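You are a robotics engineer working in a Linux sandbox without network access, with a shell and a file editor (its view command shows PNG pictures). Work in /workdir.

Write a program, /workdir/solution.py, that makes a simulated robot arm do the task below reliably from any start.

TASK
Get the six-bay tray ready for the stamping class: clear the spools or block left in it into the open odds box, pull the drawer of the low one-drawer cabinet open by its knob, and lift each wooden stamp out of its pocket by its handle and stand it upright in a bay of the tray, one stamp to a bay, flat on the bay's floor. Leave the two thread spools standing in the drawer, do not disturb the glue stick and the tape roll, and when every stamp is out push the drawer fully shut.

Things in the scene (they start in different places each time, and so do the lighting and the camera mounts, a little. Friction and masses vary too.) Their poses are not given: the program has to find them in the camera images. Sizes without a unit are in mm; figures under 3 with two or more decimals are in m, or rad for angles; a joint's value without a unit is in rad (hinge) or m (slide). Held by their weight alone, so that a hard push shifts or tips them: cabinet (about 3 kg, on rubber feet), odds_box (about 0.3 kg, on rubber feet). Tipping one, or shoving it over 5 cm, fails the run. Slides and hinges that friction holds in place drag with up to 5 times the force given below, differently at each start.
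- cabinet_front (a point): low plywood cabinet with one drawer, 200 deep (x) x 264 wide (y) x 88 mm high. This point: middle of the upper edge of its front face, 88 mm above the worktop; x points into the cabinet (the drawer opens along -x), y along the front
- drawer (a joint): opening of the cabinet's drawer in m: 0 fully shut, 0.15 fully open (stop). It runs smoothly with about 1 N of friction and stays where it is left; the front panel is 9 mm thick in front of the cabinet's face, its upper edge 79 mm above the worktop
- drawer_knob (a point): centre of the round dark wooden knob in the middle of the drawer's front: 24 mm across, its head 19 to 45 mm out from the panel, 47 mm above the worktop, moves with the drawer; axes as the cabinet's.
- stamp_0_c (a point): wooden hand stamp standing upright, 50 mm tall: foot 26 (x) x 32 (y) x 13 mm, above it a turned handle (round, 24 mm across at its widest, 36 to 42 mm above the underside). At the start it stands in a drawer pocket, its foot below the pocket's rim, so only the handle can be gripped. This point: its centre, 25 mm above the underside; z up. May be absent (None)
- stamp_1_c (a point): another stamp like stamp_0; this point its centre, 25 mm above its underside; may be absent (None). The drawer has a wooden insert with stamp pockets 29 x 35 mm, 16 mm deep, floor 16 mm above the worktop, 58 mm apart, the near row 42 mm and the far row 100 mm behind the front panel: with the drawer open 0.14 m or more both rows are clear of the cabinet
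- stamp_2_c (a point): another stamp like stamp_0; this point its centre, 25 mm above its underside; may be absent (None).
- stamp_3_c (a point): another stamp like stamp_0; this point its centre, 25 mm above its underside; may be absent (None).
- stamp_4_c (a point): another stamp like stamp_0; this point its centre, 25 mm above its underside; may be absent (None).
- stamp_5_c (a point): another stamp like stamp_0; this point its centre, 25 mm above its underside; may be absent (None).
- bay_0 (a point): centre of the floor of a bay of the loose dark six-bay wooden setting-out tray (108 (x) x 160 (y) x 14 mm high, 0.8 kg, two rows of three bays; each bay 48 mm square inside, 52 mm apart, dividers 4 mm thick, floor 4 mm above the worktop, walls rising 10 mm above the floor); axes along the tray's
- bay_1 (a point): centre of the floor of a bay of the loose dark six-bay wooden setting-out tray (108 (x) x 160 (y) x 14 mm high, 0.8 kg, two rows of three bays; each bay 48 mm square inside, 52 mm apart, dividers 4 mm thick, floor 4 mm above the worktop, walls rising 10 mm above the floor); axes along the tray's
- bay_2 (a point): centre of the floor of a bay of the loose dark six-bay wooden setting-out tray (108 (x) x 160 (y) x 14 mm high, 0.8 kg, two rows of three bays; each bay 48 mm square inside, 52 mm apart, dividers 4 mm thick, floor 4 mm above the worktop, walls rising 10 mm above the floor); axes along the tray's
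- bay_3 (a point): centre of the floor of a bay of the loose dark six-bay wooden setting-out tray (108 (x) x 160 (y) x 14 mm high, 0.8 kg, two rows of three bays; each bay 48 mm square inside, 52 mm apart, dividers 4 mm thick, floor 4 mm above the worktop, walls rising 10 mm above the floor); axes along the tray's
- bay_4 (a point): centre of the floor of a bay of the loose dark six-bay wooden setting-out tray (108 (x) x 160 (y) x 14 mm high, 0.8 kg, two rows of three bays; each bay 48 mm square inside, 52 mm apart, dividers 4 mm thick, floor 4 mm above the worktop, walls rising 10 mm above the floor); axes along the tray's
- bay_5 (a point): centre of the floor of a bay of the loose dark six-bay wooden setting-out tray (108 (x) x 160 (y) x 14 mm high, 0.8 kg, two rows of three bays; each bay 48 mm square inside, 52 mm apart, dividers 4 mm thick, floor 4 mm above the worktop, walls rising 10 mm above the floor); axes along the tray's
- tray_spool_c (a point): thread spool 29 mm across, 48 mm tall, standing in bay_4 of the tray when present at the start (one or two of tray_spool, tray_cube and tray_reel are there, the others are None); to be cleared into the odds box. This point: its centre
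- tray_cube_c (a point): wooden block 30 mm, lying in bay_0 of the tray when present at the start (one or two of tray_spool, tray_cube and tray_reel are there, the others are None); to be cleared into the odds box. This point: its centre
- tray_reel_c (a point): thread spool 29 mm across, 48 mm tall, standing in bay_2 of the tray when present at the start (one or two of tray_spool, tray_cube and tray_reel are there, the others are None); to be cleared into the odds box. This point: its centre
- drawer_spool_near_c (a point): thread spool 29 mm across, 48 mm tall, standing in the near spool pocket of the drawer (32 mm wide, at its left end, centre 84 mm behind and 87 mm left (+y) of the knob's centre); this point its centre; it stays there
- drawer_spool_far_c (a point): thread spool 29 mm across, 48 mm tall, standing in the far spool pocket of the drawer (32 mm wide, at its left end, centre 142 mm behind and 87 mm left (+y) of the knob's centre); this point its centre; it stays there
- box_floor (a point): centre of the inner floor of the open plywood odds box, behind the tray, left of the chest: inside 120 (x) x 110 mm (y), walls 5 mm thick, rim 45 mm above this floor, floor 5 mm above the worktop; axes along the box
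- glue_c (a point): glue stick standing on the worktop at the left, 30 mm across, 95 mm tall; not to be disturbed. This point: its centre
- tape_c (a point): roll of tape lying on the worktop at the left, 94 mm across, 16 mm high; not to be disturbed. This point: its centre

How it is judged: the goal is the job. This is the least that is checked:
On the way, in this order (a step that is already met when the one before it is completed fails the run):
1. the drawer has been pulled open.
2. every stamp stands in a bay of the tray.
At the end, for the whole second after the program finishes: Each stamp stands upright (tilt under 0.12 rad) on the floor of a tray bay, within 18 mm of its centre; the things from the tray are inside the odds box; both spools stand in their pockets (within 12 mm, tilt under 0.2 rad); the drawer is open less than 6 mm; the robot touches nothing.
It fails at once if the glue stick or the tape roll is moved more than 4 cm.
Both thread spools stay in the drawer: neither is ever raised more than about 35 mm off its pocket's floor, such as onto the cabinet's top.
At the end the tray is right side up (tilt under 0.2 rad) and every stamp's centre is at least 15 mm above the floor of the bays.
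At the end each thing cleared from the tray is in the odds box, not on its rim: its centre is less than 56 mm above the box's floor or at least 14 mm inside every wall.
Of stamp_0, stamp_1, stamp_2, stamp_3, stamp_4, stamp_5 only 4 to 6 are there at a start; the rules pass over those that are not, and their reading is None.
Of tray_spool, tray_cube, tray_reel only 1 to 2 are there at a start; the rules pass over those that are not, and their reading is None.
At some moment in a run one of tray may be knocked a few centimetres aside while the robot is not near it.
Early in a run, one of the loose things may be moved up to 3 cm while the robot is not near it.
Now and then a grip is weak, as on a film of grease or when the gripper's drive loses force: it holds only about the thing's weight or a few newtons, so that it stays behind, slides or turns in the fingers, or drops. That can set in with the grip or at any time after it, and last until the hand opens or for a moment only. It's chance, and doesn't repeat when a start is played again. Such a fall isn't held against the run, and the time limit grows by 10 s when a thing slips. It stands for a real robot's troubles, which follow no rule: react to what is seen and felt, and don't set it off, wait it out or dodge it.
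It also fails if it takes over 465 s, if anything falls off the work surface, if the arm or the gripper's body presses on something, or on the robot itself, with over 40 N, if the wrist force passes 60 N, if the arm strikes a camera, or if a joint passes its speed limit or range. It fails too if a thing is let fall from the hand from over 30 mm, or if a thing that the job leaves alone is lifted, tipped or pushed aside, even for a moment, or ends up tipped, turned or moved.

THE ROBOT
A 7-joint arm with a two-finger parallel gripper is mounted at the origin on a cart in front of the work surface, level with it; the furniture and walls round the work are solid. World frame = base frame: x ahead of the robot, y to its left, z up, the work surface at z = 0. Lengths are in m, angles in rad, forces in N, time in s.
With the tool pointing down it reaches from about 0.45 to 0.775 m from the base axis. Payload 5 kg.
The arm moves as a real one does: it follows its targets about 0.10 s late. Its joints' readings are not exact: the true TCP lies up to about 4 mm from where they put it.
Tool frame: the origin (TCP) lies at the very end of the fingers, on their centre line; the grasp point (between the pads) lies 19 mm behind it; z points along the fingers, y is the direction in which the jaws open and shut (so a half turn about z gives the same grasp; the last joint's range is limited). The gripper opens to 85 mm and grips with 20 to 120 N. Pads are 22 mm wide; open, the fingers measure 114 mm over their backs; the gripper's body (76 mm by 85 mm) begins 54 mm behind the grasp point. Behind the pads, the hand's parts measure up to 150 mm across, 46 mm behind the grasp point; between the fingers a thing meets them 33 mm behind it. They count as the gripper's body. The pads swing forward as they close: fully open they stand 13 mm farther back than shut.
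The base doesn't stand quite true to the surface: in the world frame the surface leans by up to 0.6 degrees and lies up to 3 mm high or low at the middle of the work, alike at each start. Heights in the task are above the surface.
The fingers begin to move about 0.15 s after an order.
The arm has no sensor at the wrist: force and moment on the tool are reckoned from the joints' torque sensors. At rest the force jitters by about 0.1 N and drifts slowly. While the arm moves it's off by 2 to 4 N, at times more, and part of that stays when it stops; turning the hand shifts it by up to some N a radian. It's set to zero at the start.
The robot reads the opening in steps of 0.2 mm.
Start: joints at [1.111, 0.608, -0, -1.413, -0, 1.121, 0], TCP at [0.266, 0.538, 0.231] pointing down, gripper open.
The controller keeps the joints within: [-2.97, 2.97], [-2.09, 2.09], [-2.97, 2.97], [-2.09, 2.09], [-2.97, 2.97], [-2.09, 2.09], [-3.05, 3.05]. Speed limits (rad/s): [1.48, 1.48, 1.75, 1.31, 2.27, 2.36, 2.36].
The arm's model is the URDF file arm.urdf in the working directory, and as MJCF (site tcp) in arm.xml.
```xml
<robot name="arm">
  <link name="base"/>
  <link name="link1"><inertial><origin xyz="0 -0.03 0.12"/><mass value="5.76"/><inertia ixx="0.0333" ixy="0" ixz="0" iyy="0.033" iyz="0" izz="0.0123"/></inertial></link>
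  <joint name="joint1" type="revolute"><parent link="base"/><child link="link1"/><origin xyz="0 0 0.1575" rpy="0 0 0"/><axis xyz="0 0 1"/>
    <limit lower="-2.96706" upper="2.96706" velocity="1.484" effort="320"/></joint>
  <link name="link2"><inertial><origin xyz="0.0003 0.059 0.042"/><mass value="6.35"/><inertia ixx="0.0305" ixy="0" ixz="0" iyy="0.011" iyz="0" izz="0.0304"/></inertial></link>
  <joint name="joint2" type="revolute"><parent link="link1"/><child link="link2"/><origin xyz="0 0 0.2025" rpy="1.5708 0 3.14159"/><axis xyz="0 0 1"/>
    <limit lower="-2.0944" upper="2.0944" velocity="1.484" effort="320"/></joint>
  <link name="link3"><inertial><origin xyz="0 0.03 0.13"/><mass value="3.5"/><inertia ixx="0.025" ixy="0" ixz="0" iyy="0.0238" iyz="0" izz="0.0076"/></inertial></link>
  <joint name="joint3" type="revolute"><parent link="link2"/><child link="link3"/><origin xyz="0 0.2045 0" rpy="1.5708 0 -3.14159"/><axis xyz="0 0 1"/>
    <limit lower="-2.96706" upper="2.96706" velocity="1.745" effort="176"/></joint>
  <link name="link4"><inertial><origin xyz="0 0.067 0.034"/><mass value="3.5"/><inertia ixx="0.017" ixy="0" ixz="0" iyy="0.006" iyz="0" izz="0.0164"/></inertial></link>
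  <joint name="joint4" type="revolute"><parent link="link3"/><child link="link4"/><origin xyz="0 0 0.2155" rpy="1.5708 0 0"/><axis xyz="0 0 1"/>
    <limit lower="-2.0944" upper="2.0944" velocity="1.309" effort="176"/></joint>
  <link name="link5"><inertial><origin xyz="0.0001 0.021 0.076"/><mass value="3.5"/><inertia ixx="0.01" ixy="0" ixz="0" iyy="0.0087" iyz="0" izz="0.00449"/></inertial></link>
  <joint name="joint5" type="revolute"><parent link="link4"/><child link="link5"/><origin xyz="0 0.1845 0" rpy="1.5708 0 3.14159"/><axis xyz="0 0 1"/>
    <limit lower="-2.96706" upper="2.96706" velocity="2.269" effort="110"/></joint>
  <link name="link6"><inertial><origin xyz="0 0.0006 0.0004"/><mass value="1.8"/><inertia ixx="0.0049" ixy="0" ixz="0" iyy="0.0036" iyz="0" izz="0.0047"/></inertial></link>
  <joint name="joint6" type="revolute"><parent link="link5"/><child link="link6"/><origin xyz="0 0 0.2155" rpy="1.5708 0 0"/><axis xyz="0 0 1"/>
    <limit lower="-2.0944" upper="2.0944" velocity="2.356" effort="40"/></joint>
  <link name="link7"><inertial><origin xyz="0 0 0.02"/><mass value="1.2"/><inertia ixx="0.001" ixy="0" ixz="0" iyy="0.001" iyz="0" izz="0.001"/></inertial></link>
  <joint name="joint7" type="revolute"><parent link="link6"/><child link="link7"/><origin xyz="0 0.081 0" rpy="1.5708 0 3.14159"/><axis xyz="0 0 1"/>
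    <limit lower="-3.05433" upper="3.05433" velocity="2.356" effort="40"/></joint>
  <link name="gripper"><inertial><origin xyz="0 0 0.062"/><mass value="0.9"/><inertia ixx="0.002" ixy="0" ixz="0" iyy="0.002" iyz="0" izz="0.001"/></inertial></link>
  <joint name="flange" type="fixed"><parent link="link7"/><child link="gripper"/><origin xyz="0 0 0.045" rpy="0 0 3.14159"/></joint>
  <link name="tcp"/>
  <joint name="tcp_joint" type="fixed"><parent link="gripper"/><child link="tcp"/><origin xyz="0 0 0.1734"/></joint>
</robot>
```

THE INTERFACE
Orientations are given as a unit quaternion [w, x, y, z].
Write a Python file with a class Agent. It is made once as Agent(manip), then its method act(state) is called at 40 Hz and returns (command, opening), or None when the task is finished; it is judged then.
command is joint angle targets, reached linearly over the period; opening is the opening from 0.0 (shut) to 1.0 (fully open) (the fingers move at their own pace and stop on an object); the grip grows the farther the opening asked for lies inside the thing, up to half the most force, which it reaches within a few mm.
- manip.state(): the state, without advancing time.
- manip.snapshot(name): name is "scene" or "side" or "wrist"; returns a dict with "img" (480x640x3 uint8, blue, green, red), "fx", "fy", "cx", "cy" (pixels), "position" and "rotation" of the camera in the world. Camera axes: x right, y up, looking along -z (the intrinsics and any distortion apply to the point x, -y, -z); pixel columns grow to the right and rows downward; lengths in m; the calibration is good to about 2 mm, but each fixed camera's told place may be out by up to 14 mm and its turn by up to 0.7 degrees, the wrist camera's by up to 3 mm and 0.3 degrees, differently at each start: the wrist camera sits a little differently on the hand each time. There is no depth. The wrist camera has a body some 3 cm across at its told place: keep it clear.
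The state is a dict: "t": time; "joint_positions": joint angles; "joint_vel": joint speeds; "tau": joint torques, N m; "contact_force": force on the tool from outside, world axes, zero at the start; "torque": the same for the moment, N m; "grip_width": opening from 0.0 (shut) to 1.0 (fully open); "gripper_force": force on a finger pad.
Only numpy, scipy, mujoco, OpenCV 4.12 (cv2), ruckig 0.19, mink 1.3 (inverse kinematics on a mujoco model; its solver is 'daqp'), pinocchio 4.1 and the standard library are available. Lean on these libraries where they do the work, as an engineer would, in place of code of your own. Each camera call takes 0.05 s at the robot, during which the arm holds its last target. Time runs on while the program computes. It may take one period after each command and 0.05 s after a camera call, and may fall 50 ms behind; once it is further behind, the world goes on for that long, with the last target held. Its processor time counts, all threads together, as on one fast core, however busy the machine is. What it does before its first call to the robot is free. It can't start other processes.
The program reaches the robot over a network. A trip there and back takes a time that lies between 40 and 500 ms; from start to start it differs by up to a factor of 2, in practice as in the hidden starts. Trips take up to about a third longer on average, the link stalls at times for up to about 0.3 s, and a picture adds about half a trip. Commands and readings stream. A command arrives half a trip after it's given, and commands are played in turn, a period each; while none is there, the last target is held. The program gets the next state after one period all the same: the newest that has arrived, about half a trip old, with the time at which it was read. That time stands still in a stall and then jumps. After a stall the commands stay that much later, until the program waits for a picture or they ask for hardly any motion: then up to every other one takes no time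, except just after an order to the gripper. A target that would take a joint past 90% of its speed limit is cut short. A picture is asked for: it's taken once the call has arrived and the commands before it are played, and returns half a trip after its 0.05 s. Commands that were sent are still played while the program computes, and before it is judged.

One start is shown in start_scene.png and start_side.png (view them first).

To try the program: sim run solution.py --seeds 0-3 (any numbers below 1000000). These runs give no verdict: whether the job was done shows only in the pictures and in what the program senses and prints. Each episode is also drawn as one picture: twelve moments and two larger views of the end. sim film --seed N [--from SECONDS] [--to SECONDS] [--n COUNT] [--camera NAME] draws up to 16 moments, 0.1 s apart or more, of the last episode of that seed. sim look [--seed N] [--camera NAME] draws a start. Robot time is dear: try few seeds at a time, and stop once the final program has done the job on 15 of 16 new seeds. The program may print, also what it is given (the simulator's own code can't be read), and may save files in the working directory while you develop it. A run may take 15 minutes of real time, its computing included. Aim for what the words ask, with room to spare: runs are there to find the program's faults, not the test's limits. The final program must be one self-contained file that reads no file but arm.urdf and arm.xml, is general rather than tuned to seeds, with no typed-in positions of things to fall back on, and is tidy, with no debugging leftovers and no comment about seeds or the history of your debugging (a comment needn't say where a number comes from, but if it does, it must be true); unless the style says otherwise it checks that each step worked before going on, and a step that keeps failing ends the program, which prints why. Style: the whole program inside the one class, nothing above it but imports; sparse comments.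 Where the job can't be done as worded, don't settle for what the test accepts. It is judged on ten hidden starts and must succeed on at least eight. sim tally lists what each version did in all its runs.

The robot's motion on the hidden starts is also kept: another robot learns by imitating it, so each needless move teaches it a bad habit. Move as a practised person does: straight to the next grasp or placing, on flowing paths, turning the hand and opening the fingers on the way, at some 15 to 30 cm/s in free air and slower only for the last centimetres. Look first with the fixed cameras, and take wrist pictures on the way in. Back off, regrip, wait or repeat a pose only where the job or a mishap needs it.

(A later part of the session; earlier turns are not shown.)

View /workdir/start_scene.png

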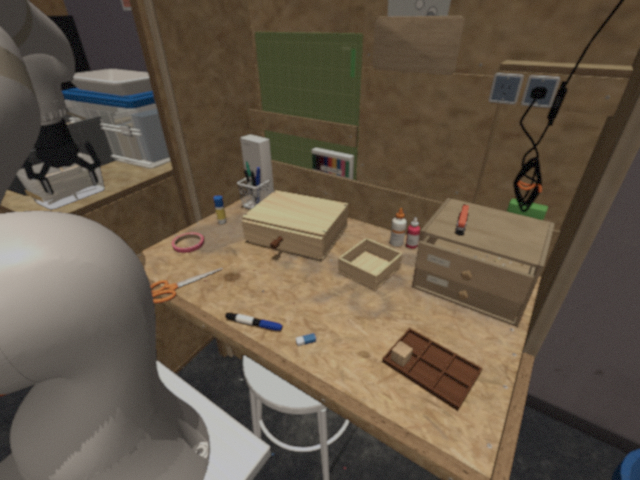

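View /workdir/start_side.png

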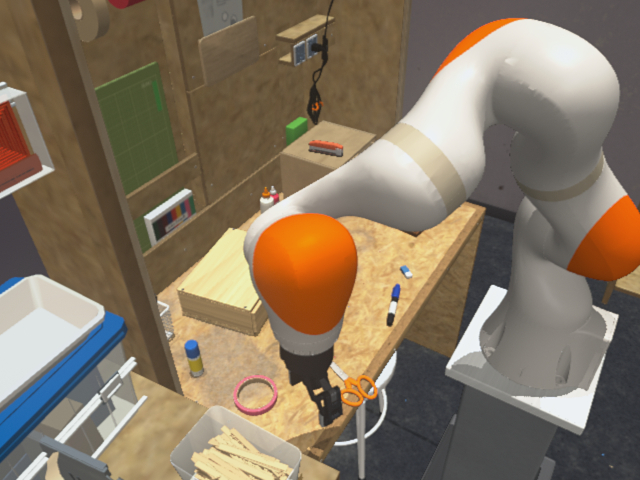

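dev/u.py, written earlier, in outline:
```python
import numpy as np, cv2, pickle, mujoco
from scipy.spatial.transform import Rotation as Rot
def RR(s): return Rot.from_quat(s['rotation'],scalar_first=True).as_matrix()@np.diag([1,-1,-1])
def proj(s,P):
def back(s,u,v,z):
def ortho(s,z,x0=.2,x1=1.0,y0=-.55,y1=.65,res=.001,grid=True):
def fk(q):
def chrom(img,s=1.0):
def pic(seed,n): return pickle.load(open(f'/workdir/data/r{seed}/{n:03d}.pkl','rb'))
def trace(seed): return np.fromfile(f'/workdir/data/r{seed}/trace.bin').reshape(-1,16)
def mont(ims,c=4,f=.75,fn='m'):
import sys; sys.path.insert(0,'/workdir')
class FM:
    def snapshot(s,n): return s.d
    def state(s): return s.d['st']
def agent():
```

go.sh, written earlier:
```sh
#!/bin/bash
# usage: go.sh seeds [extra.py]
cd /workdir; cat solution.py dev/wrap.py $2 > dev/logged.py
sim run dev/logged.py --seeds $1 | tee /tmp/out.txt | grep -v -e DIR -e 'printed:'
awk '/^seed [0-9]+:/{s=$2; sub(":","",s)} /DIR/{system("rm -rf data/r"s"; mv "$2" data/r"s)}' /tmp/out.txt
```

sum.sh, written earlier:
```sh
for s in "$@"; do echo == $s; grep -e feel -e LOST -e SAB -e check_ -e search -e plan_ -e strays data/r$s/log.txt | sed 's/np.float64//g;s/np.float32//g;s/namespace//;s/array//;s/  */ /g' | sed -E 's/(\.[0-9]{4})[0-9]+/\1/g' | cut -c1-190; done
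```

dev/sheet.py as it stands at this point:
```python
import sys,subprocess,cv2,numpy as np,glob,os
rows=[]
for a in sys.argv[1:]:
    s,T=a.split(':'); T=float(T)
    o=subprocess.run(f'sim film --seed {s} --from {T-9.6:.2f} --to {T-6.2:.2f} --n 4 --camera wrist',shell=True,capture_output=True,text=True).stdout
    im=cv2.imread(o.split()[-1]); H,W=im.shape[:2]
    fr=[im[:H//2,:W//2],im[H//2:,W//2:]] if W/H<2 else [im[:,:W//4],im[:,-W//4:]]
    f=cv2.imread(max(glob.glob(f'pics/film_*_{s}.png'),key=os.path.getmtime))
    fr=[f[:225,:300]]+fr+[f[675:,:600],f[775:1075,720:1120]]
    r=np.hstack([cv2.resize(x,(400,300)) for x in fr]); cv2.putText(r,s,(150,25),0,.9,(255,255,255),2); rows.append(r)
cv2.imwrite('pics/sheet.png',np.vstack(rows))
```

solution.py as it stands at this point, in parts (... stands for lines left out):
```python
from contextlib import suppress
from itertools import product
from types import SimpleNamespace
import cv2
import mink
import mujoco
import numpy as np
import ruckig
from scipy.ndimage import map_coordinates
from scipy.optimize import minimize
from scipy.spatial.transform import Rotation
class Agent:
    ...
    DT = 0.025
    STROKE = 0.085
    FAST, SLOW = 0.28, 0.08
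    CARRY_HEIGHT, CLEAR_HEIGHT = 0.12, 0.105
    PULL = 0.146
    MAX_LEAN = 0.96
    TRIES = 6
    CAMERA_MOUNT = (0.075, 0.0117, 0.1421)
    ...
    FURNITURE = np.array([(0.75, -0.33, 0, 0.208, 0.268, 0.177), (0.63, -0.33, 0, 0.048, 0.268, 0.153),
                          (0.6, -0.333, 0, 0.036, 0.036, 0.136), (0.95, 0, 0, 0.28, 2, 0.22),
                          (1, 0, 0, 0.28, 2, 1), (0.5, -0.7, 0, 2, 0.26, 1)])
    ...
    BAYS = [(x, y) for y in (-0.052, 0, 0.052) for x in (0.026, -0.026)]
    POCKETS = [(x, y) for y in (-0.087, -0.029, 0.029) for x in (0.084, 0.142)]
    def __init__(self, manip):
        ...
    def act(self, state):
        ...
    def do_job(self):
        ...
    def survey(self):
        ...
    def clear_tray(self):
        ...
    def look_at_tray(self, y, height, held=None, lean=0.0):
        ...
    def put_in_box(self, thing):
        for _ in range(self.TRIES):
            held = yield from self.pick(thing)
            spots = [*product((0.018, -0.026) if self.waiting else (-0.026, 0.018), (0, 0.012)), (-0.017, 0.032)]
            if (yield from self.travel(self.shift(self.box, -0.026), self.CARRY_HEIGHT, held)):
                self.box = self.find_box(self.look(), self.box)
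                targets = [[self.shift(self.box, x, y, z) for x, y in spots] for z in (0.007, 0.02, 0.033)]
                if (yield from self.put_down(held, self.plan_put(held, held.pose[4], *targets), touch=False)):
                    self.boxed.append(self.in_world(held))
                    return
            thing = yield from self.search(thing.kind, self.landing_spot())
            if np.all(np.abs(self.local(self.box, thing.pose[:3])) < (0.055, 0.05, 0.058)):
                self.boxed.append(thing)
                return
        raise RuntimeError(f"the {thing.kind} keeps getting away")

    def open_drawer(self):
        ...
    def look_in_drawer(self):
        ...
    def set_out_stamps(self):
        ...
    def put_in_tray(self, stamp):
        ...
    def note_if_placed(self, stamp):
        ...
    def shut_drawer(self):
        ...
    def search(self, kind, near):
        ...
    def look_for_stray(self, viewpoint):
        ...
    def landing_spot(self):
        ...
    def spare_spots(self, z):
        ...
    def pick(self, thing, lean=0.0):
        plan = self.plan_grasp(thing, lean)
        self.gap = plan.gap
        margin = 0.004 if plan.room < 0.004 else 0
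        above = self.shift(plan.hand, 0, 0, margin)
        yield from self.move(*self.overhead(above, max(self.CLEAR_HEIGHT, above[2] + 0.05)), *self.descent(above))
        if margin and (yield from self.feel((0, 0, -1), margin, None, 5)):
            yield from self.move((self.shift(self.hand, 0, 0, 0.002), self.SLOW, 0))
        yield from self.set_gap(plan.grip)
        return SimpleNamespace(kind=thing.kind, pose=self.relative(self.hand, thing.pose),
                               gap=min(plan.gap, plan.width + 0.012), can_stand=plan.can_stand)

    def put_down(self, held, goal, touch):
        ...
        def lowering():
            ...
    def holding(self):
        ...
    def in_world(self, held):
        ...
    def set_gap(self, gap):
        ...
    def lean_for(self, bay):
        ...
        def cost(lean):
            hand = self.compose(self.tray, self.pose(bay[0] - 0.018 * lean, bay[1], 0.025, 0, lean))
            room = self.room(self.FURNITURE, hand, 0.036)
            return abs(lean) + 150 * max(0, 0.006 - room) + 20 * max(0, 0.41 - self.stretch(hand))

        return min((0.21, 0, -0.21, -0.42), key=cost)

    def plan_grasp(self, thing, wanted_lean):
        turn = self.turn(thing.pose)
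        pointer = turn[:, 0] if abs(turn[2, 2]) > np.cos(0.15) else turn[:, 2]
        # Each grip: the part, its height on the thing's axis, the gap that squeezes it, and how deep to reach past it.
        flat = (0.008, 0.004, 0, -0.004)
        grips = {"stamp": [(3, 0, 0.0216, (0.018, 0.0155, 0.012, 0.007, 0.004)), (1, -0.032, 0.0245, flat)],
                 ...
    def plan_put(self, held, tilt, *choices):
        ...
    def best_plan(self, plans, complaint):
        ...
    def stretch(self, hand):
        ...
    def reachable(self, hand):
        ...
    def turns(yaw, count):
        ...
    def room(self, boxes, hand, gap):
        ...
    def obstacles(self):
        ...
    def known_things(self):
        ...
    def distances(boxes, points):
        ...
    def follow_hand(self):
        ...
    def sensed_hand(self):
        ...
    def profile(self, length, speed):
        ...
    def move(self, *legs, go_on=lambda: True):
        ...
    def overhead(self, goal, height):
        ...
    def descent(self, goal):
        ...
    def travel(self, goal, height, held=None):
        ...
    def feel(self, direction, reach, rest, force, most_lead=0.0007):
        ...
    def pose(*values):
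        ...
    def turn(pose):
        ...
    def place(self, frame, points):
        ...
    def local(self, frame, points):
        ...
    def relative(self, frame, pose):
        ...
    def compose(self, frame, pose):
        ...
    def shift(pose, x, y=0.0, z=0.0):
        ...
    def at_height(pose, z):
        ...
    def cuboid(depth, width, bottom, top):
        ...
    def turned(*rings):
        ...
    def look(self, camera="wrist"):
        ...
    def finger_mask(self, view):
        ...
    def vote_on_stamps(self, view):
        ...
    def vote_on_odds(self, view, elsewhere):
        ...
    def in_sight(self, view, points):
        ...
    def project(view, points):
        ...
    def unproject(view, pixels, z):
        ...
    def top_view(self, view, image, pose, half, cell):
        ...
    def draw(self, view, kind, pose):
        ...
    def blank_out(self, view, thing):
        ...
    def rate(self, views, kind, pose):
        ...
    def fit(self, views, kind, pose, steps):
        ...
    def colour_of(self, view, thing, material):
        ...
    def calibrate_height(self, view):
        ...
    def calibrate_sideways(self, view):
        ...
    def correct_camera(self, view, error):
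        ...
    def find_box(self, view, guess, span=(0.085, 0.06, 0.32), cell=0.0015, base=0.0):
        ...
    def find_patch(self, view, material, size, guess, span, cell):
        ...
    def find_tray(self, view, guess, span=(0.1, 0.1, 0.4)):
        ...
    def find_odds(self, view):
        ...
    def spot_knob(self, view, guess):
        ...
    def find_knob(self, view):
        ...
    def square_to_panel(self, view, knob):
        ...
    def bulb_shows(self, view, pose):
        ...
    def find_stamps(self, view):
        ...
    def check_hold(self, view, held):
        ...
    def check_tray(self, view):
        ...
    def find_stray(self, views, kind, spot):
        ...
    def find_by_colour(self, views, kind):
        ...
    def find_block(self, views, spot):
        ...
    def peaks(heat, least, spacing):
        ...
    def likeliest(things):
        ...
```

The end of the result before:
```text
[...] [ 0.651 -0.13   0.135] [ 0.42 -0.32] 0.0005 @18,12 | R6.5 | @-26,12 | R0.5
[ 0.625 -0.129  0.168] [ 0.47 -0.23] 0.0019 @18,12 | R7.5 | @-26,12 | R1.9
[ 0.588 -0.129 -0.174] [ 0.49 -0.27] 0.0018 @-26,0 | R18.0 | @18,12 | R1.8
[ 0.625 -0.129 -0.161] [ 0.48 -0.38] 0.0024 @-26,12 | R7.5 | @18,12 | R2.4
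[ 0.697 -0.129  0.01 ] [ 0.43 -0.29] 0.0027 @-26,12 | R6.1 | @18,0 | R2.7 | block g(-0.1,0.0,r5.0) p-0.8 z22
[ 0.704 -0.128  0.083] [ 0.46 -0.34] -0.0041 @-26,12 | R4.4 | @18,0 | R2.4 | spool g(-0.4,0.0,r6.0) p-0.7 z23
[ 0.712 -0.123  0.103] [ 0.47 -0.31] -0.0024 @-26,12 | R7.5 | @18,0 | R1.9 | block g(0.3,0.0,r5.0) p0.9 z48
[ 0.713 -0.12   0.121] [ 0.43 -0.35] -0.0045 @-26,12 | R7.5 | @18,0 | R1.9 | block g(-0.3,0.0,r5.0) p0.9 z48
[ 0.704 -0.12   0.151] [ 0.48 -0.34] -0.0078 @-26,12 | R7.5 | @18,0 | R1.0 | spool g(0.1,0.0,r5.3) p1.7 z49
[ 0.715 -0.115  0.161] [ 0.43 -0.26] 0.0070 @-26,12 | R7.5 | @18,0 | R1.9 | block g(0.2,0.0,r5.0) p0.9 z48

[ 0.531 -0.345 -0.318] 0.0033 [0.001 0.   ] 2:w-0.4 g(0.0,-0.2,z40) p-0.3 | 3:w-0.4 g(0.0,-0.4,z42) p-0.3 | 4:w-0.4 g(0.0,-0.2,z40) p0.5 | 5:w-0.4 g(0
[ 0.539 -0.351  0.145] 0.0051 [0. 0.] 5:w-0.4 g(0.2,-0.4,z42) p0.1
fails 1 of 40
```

```bash
cd /workdir && sed -i 's/for z in (0.007, 0.02, 0.033)/for z in (0.007, 0.018, 0.029)/' solution.py && dev/go.sh 301,307; bash dev/sum.sh 301 307 | grep -v -e check_hold -e 'plan_grasp'; python - <<'E'
import sys; sys.path.insert(0,'dev')
from u import *
for s in (301,307,110,111,205):
    T=trace(s); F=np.linalg.norm(T[:,11:14],axis=1); last=-9
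    for r,f in zip(T,F):
        if f>12 and r[0]>last+1: 
            w=(T[:,0]>=r[0])&(T[:,0]<r[0]+1); q=T[w][F[w].argmax()]; last=r[0]; print(s,q[0].round(1),q[8:11].round(3),q[11:14].round(1),q[15].round(1))
E
```

```text
seed 301: ran (76.18 s, 1.14 s of it while the program computed)
  peaks (forces smoothed over 0.04 s; joint_speed as a share of its limit): {'wrist_N': 17.76, 'joint_speed': 0.55}
    Done: 1 in the odds box, 6 stamps in the tray, drawer shut.
seed 307: ran (89.28 s, 1.23 s of it while the program computed)
  peaks (forces smoothed over 0.04 s; joint_speed as a share of its limit): {'wrist_N': 17.4, 'joint_speed': 0.54}
    Done: 2 in the odds box, 5 stamps in the tray, drawer shut.
seed 301 drawn, picture: /workdir/pics/film_114_301.png
seed 307 drawn, picture: /workdir/pics/film_114_307.png
2 run
== 301
8.98 plan_put [ 0.5876 -0.0945 0.023 -0. 0. 0. ]
22.03 check_tray (6, 0, [])
22.03 plan_put [ 0.4714 -0.3387 0.025 -0.3859 0. 0. ]
23.95 feel (True, ([ 0.4714, -0.3387, 0.0249]), array([0.1192, 1.2808, 7.4434]), 11.9)
30.43 check_tray (5, 0, [[0.8, -0.5]])
30.43 plan_put [ 0.4235 -0.3192 0.025 -0.3832 0. 0. ]
32.01 feel (True, ([ 0.4235, -0.3192, 0.025 ]), array([-0.5985, 0.9405, 5.5875]), 11.9)
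38.53 check_tray (4, 0, [[1.1, -1.2], [-0.0, -0.2]])
38.53 plan_put [ 0.4903 -0.2902 0.025 -0.3853 0. 0. ]
40.41 feel (True, ([ 0.4903, -0.2902, 0.0248]), array([-0.0663, 1.8699, 5.6817]), 11.8)
46.92 check_tray (3, 0, [[0.9, -1.1], [-0.1, -0.3], [0.1, -0.5]])
46.92 plan_put [ 0.4422 -0.2706 0.025 -0.3867 0. 0. ]
48.47 feel (True, ([ 0.4422, -0.2706, 0.025 ]), array([-0.1727, -0.2564, 4.6978]), 11.8)
54.87 check_tray (2, 0, [[1.0, -1.6], [0.0, -0.6], [0.2, -1.3], [-1.2, -0.3]])
54.87 plan_put [ 0.5093 -0.2416 0.025 -0.3841 0. 0. ]
56.83 feel (True, ([ 0.5093, -0.2416, 0.0244]), array([-1.192 , 0.4775, 4.211 ]), 11.7)
63.41 check_tray (1, 0, [[0.9, -1.3], [-0.1, -0.5], [0.1, -1.2], [-1.3, 0.0], [-1.0, -0.3]])
63.41 plan_put [ 0.461 -0.2223 0.025 -0.3833 0. 0. ]
64.98 feel (True, ([ 0.461 , -0.2223, 0.0249]), array([ 0.4992, -1.0034, 5.5946]), 11.8)
66.63 check_tray (0, 0, [[1.0, -1.3], [-0.1, -0.5], [0.2, -1.3], [-1.3, -0.1], [-0.9, -0.2], [-2.7, 0.5]])
73.08 feel (True, ([0.56 , 0.1469, 0.032 ]), array([-9.3747, 1.8538, 3.7205]), 3.7)
== 307
9.55 plan_put [ 0.6502 -0.1403 0.023 1.6908 0. 0. ]
19.65 plan_put [ 0.6131 -0.1126 0.022 1.6908 0. 0. ]
35.41 check_tray (6, 0, [])
35.41 plan_put [ 0.475 -0.3848 0.025 0.2528 0. 0. ]
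37.26 feel (True, ([ 0.475 , -0.3848, 0.025 ]), array([-1.1579, -0.359 , 6.8045]), 11.9)
44.31 check_tray (5, 0, [[0.6, -0.6]])
44.31 plan_put [ 0.4247 -0.3979 0.025 0.2554 -0. 0. ]
45.87 feel (True, ([ 0.4247, -0.3979, 0.025 ]), array([-2.0961, 1.3084, 14.0441]), 12.1)
50.90 travel ('LOST', 0.0, 21.6)
51.65 pic 9 wrist look_for_stray
52.48 search (kind='stamp', pose=([0.5432, 0.1566, 0.055 , 0.16 , 0. , 0. ]), votes=(2456.0071), area=np.int64(3444), match=(0.5380))
57.55 check_tray (4, 0, [[0.7, -1.1], [-0.7, -0.5]])
57.55 plan_put [ 0.4616 -0.3347 0.025 0.2546 0. 0. ]
59.42 feel (True, ([ 0.4616, -0.3347, 0.0249]), array([-0.4 , -0.3142, 9.8029]), 11.9)
66.62 check_tray (3, 0, [[0.5, -1.2], [-1.0, -0.5], [-1.5, -0.4]])
66.62 plan_put [ 0.4115 -0.3478 0.025 0.2542 0. 0. ]
68.22 feel (True, ([ 0.4115, -0.3478, 0.025 ]), array([-1.546 , -0.2212, 8.9723]), 12.0)
75.50 check_tray (2, 0, [[0.4, -1.9], [-0.6, -1.1], [-1.3, -1.2], [-1.0, -0.4]])
75.50 plan_put [ 0.4482 -0.2845 0.025 0.2558 0. 0. ]
77.50 feel (True, ([ 0.4482, -0.2845, 0.0249]), array([-0.048 , 0.9413, 6.4491]), 11.8)
79.37 check_tray (1, 0, [[0.8, -1.8], [-0.4, -1.1], [-1.1, -1.0], [-0.7, -0.6], [-0.2, -0.2]])
86.20 feel (True, ([0.5762, 0.1904, 0.032 ]), array([-9.1299, 4.75 , 1.1709]), 3.6)
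301 15.4 [0.512 0.138 0.032] [ 7.7 -8.4  4.6] 29.2
301 24.4 [ 0.472 -0.339  0.025] [-0.1  4.7 11.9] 12.0
301 32.5 [ 0.424 -0.319  0.025] [-1.7  5.9 17. ] 12.1
301 40.9 [ 0.49  -0.29   0.025] [-1.   5.7 11.8] 12.0
301 48.8 [ 0.442 -0.271  0.025] [-0.2  5.1 14.5] 12.0
301 57.5 [ 0.509 -0.242  0.025] [-1.9  5.9 16.9] 12.1
301 65.6 [ 0.461 -0.222  0.025] [-0.6  4.1 13.2] 12.0
301 73.6 [0.559 0.147 0.032] [-16.2   0.6   9.9] 7.6
307 17.4 [ 0.398 -0.3    0.019] [-1.7  0.6 18.1] 16.4
307 28.3 [0.536 0.183 0.032] [ 8.1 -8.9  0.8] 28.9
307 46.3 [ 0.425 -0.398  0.025] [-2.   1.9 17.3] 12.2
307 59.9 [ 0.462 -0.335  0.025] [-1.5  0.3 12.8] 12.0
307 68.7 [ 0.412 -0.348  0.025] [-2.3  1.6 17.7] 12.2
307 86.5 [0.575 0.19  0.032] [-15.5   0.3   5.4] 7.4
110 6.6 [ 0.417 -0.322  0.02 ] [-5.   0.7 11.1] 13.8
110 31.9 [ 0.472 -0.314  0.025] [-6.4  0.7 12.2] 12.0
110 39.7 [ 0.42  -0.321  0.025] [-6.6  0.6 18.5] 12.2
110 48.4 [ 0.463 -0.243  0.025] [-6.   0.6 11.9] 12.0
110 56.8 [ 0.412 -0.25   0.025] [-6.4  2.1 18.5] 12.2
110 65.8 [ 0.471 -0.294  0.025] [-5.5  0.9 12.2] 12.0
110 71.8 [0.463 0.184 0.032] [-12.    0.8   1.3] 1.8
110 73.1 [0.594 0.192 0.032] [-21.1  -0.2   8.6] 7.4
111 24.1 [0.429 0.142 0.032] [  0.7 -11.8   8.1] 29.3
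111 42.6 [ 0.56  -0.343  0.029] [-2.8 -0.2 15.4] 11.9
111 51.4 [ 0.539 -0.296  0.028] [-3.1 -0.6 14.8] 11.9
111 59.3 [ 0.486 -0.315  0.025] [-2.8  0.  11.8] 12.0
111 67.7 [ 0.516 -0.248  0.025] [-3.2 -1.  11.9] 12.0
111 75.7 [ 0.467 -0.267  0.025] [-2.5 -0.2 12.2] 12.0
111 83.1 [0.54  0.154 0.032] [-16.6  -2.7  10. ] 7.2
205 14.9 [0.538 0.18  0.032] [  2.8 -13.5   7.1] 29.2
205 24.0 [ 0.453 -0.399  0.025] [-4.6  2.6 17.1] 12.1
205 32.4 [ 0.404 -0.381  0.025] [-3.8  3.4 18.1] 12.2
205 41.3 [ 0.47  -0.35   0.025] [-3.8  2.1 16.1] 12.1
205 49.9 [ 0.421 -0.332  0.025] [-3.1  1.  17.1] 12.1
205 58.9 [ 0.469 -0.257  0.025] [-4.5  1.4 14.8] 12.0
205 66.5 [0.592 0.179 0.032] [-17.8  -0.8  10.9] 7.9
```

```bash
cd /workdir && python - <<'E'
import sys; sys.path.insert(0,'dev')
from u import *
T=trace(307); print(T[(T[:,0]>49)&(T[:,0]<50.9)][::3][:,[0,3,7,8,9,10,11,12,13,14,15]])
E
md5sum solution.py; sim run solution.py --seeds 400-403
```

```text
[[49.0667  0.0536  0.042   0.5319  0.1061  0.105   0.3954 -1.171  -1.2121  0.0419  0.    ]
 [49.1417  0.0476  0.042   0.5358  0.1245  0.1049  1.1048 -0.2536  0.0914  0.0419  0.    ]
 [49.2167  0.0417  0.042   0.5388  0.139   0.1035  1.0687 -1.4674  0.4052  0.0419  0.    ]
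 [49.275   0.0378  0.042   0.5406  0.1471  0.1003  0.4929 -0.5983  1.7736  0.0419  0.    ]
 [49.35    0.037   0.042   0.5418  0.1531  0.0924  2.2798 -1.1563  2.6361  0.0419  0.    ]
 [49.4333  0.037   0.0216  0.5422  0.1555  0.0804  0.6582 -0.1438  1.1241  0.0419  0.    ]
 [49.5083  0.037   0.0216  0.5422  0.1559  0.0694  1.2773  0.0316 -0.1961  0.0419  0.    ]
 [49.5833  0.037   0.0216  0.5422  0.1559  0.0605  1.6086 -1.388   0.5493  0.0419  0.    ]
 [49.6583  0.037   0.0216  0.5422  0.1559  0.0535  0.6544 -0.7691  0.3349  0.0419  0.    ]
 [49.7167  0.037   0.0216  0.5422  0.1559  0.0486  0.5977 -0.7065  0.0347  0.0419  0.    ]
 [49.7917  0.0375  0.0216  0.5422  0.1559  0.0429  0.9707 -0.3727 -0.317   0.0419  0.    ]
 [49.8667  0.0409  0.0216  0.5421  0.1559  0.0389  0.7578 -0.72    0.0076  0.0419  0.    ]
 [49.9417  0.0492  0.0216  0.5421  0.1559  0.0374  0.7533 -0.4123 -0.2816  0.0419  0.    ]
 [50.0333  0.0624  0.0216  0.5422  0.1559  0.0371  1.0464 -0.1531  0.0744  0.0395  0.    ]
 [50.1083  0.0786  0.0216  0.5422  0.1559  0.037   1.1772 -0.233  -0.0136  0.0287  0.    ]
 [50.1917  0.0947  0.0216  0.5423  0.156   0.0371  0.6219 -0.2868  3.5813  0.0222 25.9779]
 [50.2667  0.1078  0.0216  0.5423  0.156   0.0371  0.599  -0.3506  2.932   0.0222 26.1399]
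 [50.3083  0.1161  0.0216  0.5422  0.1559  0.0371  1.1    -0.269   0.2411  0.0222 26.0389]
 [50.3833  0.1195  0.0216  0.5421  0.1559  0.0382  1.1236 -0.7997 -2.0493  0.0222 26.0301]
 [50.4667  0.12    0.0216  0.542   0.1559  0.0431  0.5403 -0.2885 -4.41    0.0235  4.2702]
 [50.5417  0.12    0.0216  0.542   0.1559  0.0524  0.5218 -0.7874 -5.2226  0.0235  3.4709]
 [50.6     0.12    0.0216  0.5421  0.1559  0.0626  0.8714 -1.2062 -3.2708  0.022   0.    ]
 [50.6583  0.12    0.0216  0.5422  0.1559  0.0744 -0.2431 -0.952  -2.2588  0.0216  0.    ]
 [50.7333  0.12    0.0216  0.5422  0.1554  0.0901  0.2494 -0.9537 -1.1672  0.0216  0.    ]
 [50.8583  0.12    0.0216  0.5405  0.1485  0.1105  1.2567  1.5345 -0.5591  0.0216  0.    ]]
b28c7563773b6a2ebb632e91f44194d6  solution.py
seed 400: ran (63.3 s, 0.97 s of it while the program computed)
  peaks (forces smoothed over 0.04 s; joint_speed as a share of its limit): {'wrist_N': 14.01, 'joint_speed': 0.54}
  printed:
    Done: 1 in the odds box, 4 stamps in the tray, drawer shut.
seed 401: ran (68.4 s, 0.91 s of it while the program computed)
  peaks (forces smoothed over 0.04 s; joint_speed as a share of its limit): {'wrist_N': 13.84, 'joint_speed': 0.59}
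  printed:
    Done: 2 in the odds box, 4 stamps in the tray, drawer shut.
seed 402: ran (81.98 s, 1.12 s of it while the program computed)
  peaks (forces smoothed over 0.04 s; joint_speed as a share of its limit): {'wrist_N': 17.26, 'joint_speed': 0.55}
  printed:
    Done: 2 in the odds box, 5 stamps in the tray, drawer shut.
seed 403: ran (62.63 s, 0.77 s of it while the program computed)
  peaks (forces smoothed over 0.04 s; joint_speed as a share of its limit): {'wrist_N': 10.61, 'joint_speed': 0.51}
  printed:
    Done: 1 in the odds box, 4 stamps in the tray, drawer shut.
seed 400 drawn, picture: /workdir/pics/film_118_400.png
seed 401 drawn, picture: /workdir/pics/film_118_401.png
seed 402 drawn, picture: /workdir/pics/film_118_402.png
seed 403 drawn, picture: /workdir/pics/film_118_403.png
4 run
```

```bash
cd /workdir && python - <<'E'
s=open('dev/sheet.py').read()
s=s.replace("{T-9.6:.2f} --to {T-6.2:.2f} --n 4","{T-9.8:.2f} --to {T-5.8:.2f} --n 16")
a=s.index("    fr=[im[:H//2"); b=s.index("    f=cv2.imread")
s=s[:a]+"""    G=[im[i*H//4:(i+1)*H//4,j*W//4:(j+1)*W//4] for i in range(4) for j in range(4)]
    fr=[G[0],max(G[6:],key=lambda g:np.log((g[:140,:,2]+1.)/(g[:140,:,1]+1.)).mean())]
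"""+s[b:]
open('dev/sheet.py','w').write(s)
E
python dev/sheet.py 400:63.3 401:68.4 402:81.98 403:62.63; sim run solution.py --seeds 404-407
```

View /workdir/pics/sheet.png

```text
seed 404: ran (71.4 s, 1.03 s of it while the program computed)
  peaks (forces smoothed over 0.04 s; joint_speed as a share of its limit): {'wrist_N': 19.05, 'joint_speed': 0.51}
  printed:
    Done: 1 in the odds box, 5 stamps in the tray, drawer shut.
seed 405: ran (22.04 s, 0.17 s of it while the program computed)
  peaks (forces smoothed over 0.04 s; joint_speed as a share of its limit): {'wrist_N': 8.43, 'joint_speed': 0.57}
  printed:
    Giving up: the drawer's knob is not to be seen
seed 406: stopped at 52.29 s: the force at the wrist passed 60 N (52.29 s, 0.68 s of it while the program computed)
  peaks (forces smoothed over 0.04 s; joint_speed as a share of its limit): {'wrist_N': 61.16, 'joint_speed': 0.6}
seed 407: ran (77.07 s, 0.95 s of it while the program computed)
  peaks (forces smoothed over 0.04 s; joint_speed as a share of its limit): {'wrist_N': 18.82, 'joint_speed': 0.5}
  printed:
    Done: 1 in the odds box, 5 stamps in the tray, drawer shut.
seed 404 drawn, picture: /workdir/pics/film_122_404.png
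seed 405 drawn, picture: /workdir/pics/film_122_405.png
seed 406 drawn, picture: /workdir/pics/film_122_406.png
seed 407 drawn, picture: /workdir/pics/film_122_407.png
4 run
```

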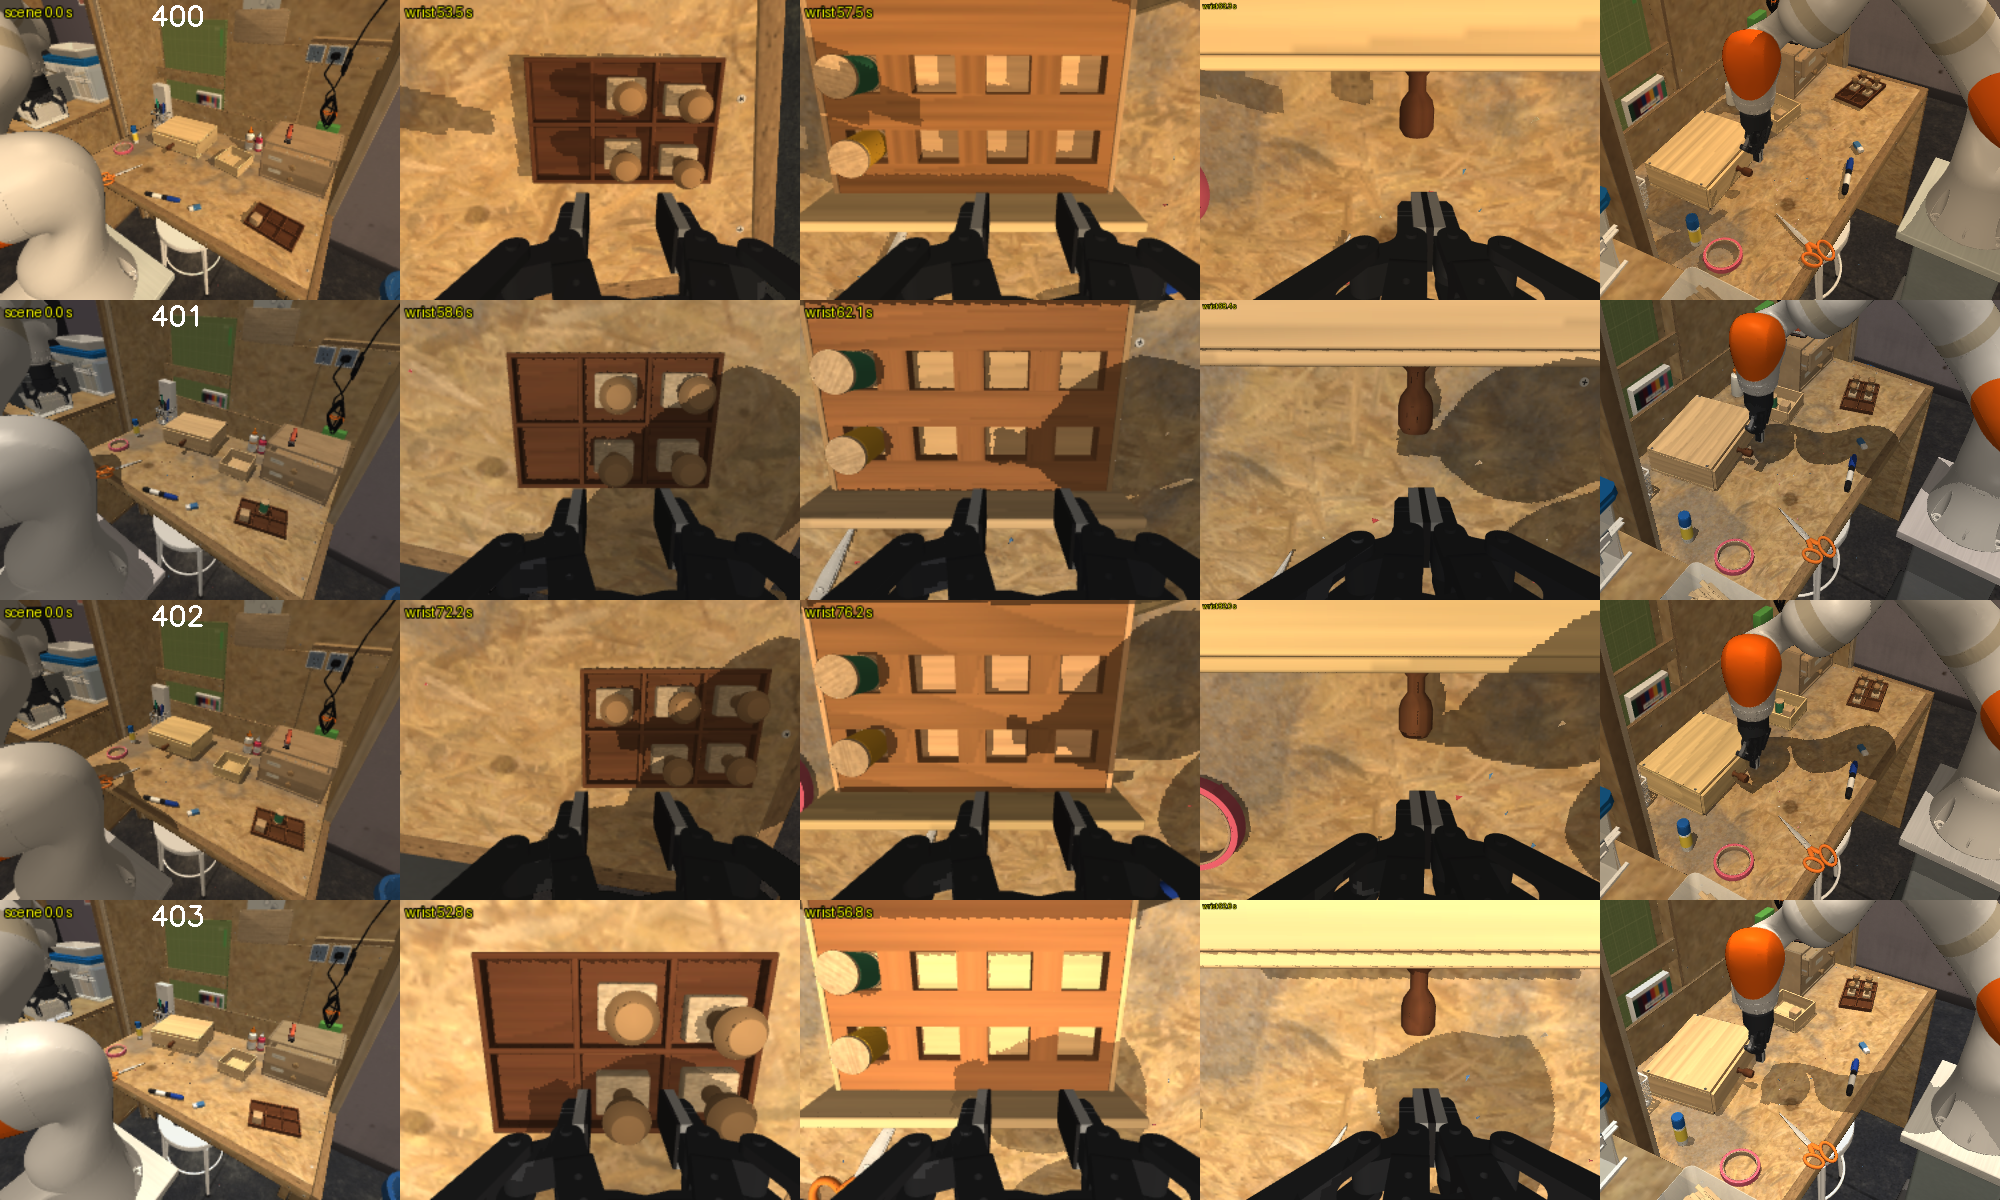

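```bash
cd /workdir && cp $(sim film --seed 406 --from 44 --to 52.29 --n 16 --camera wrist | awk '{print $2}') pics/a.png;  cp $(sim film --seed 406 --from 49.5 --to 52.29 --n 6 --camera side | awk '{print $2}') pics/b.png
```

View /workdir/pics/film_122_406.png

View /workdir/pics/a.png

View /workdir/pics/film_122_405.png

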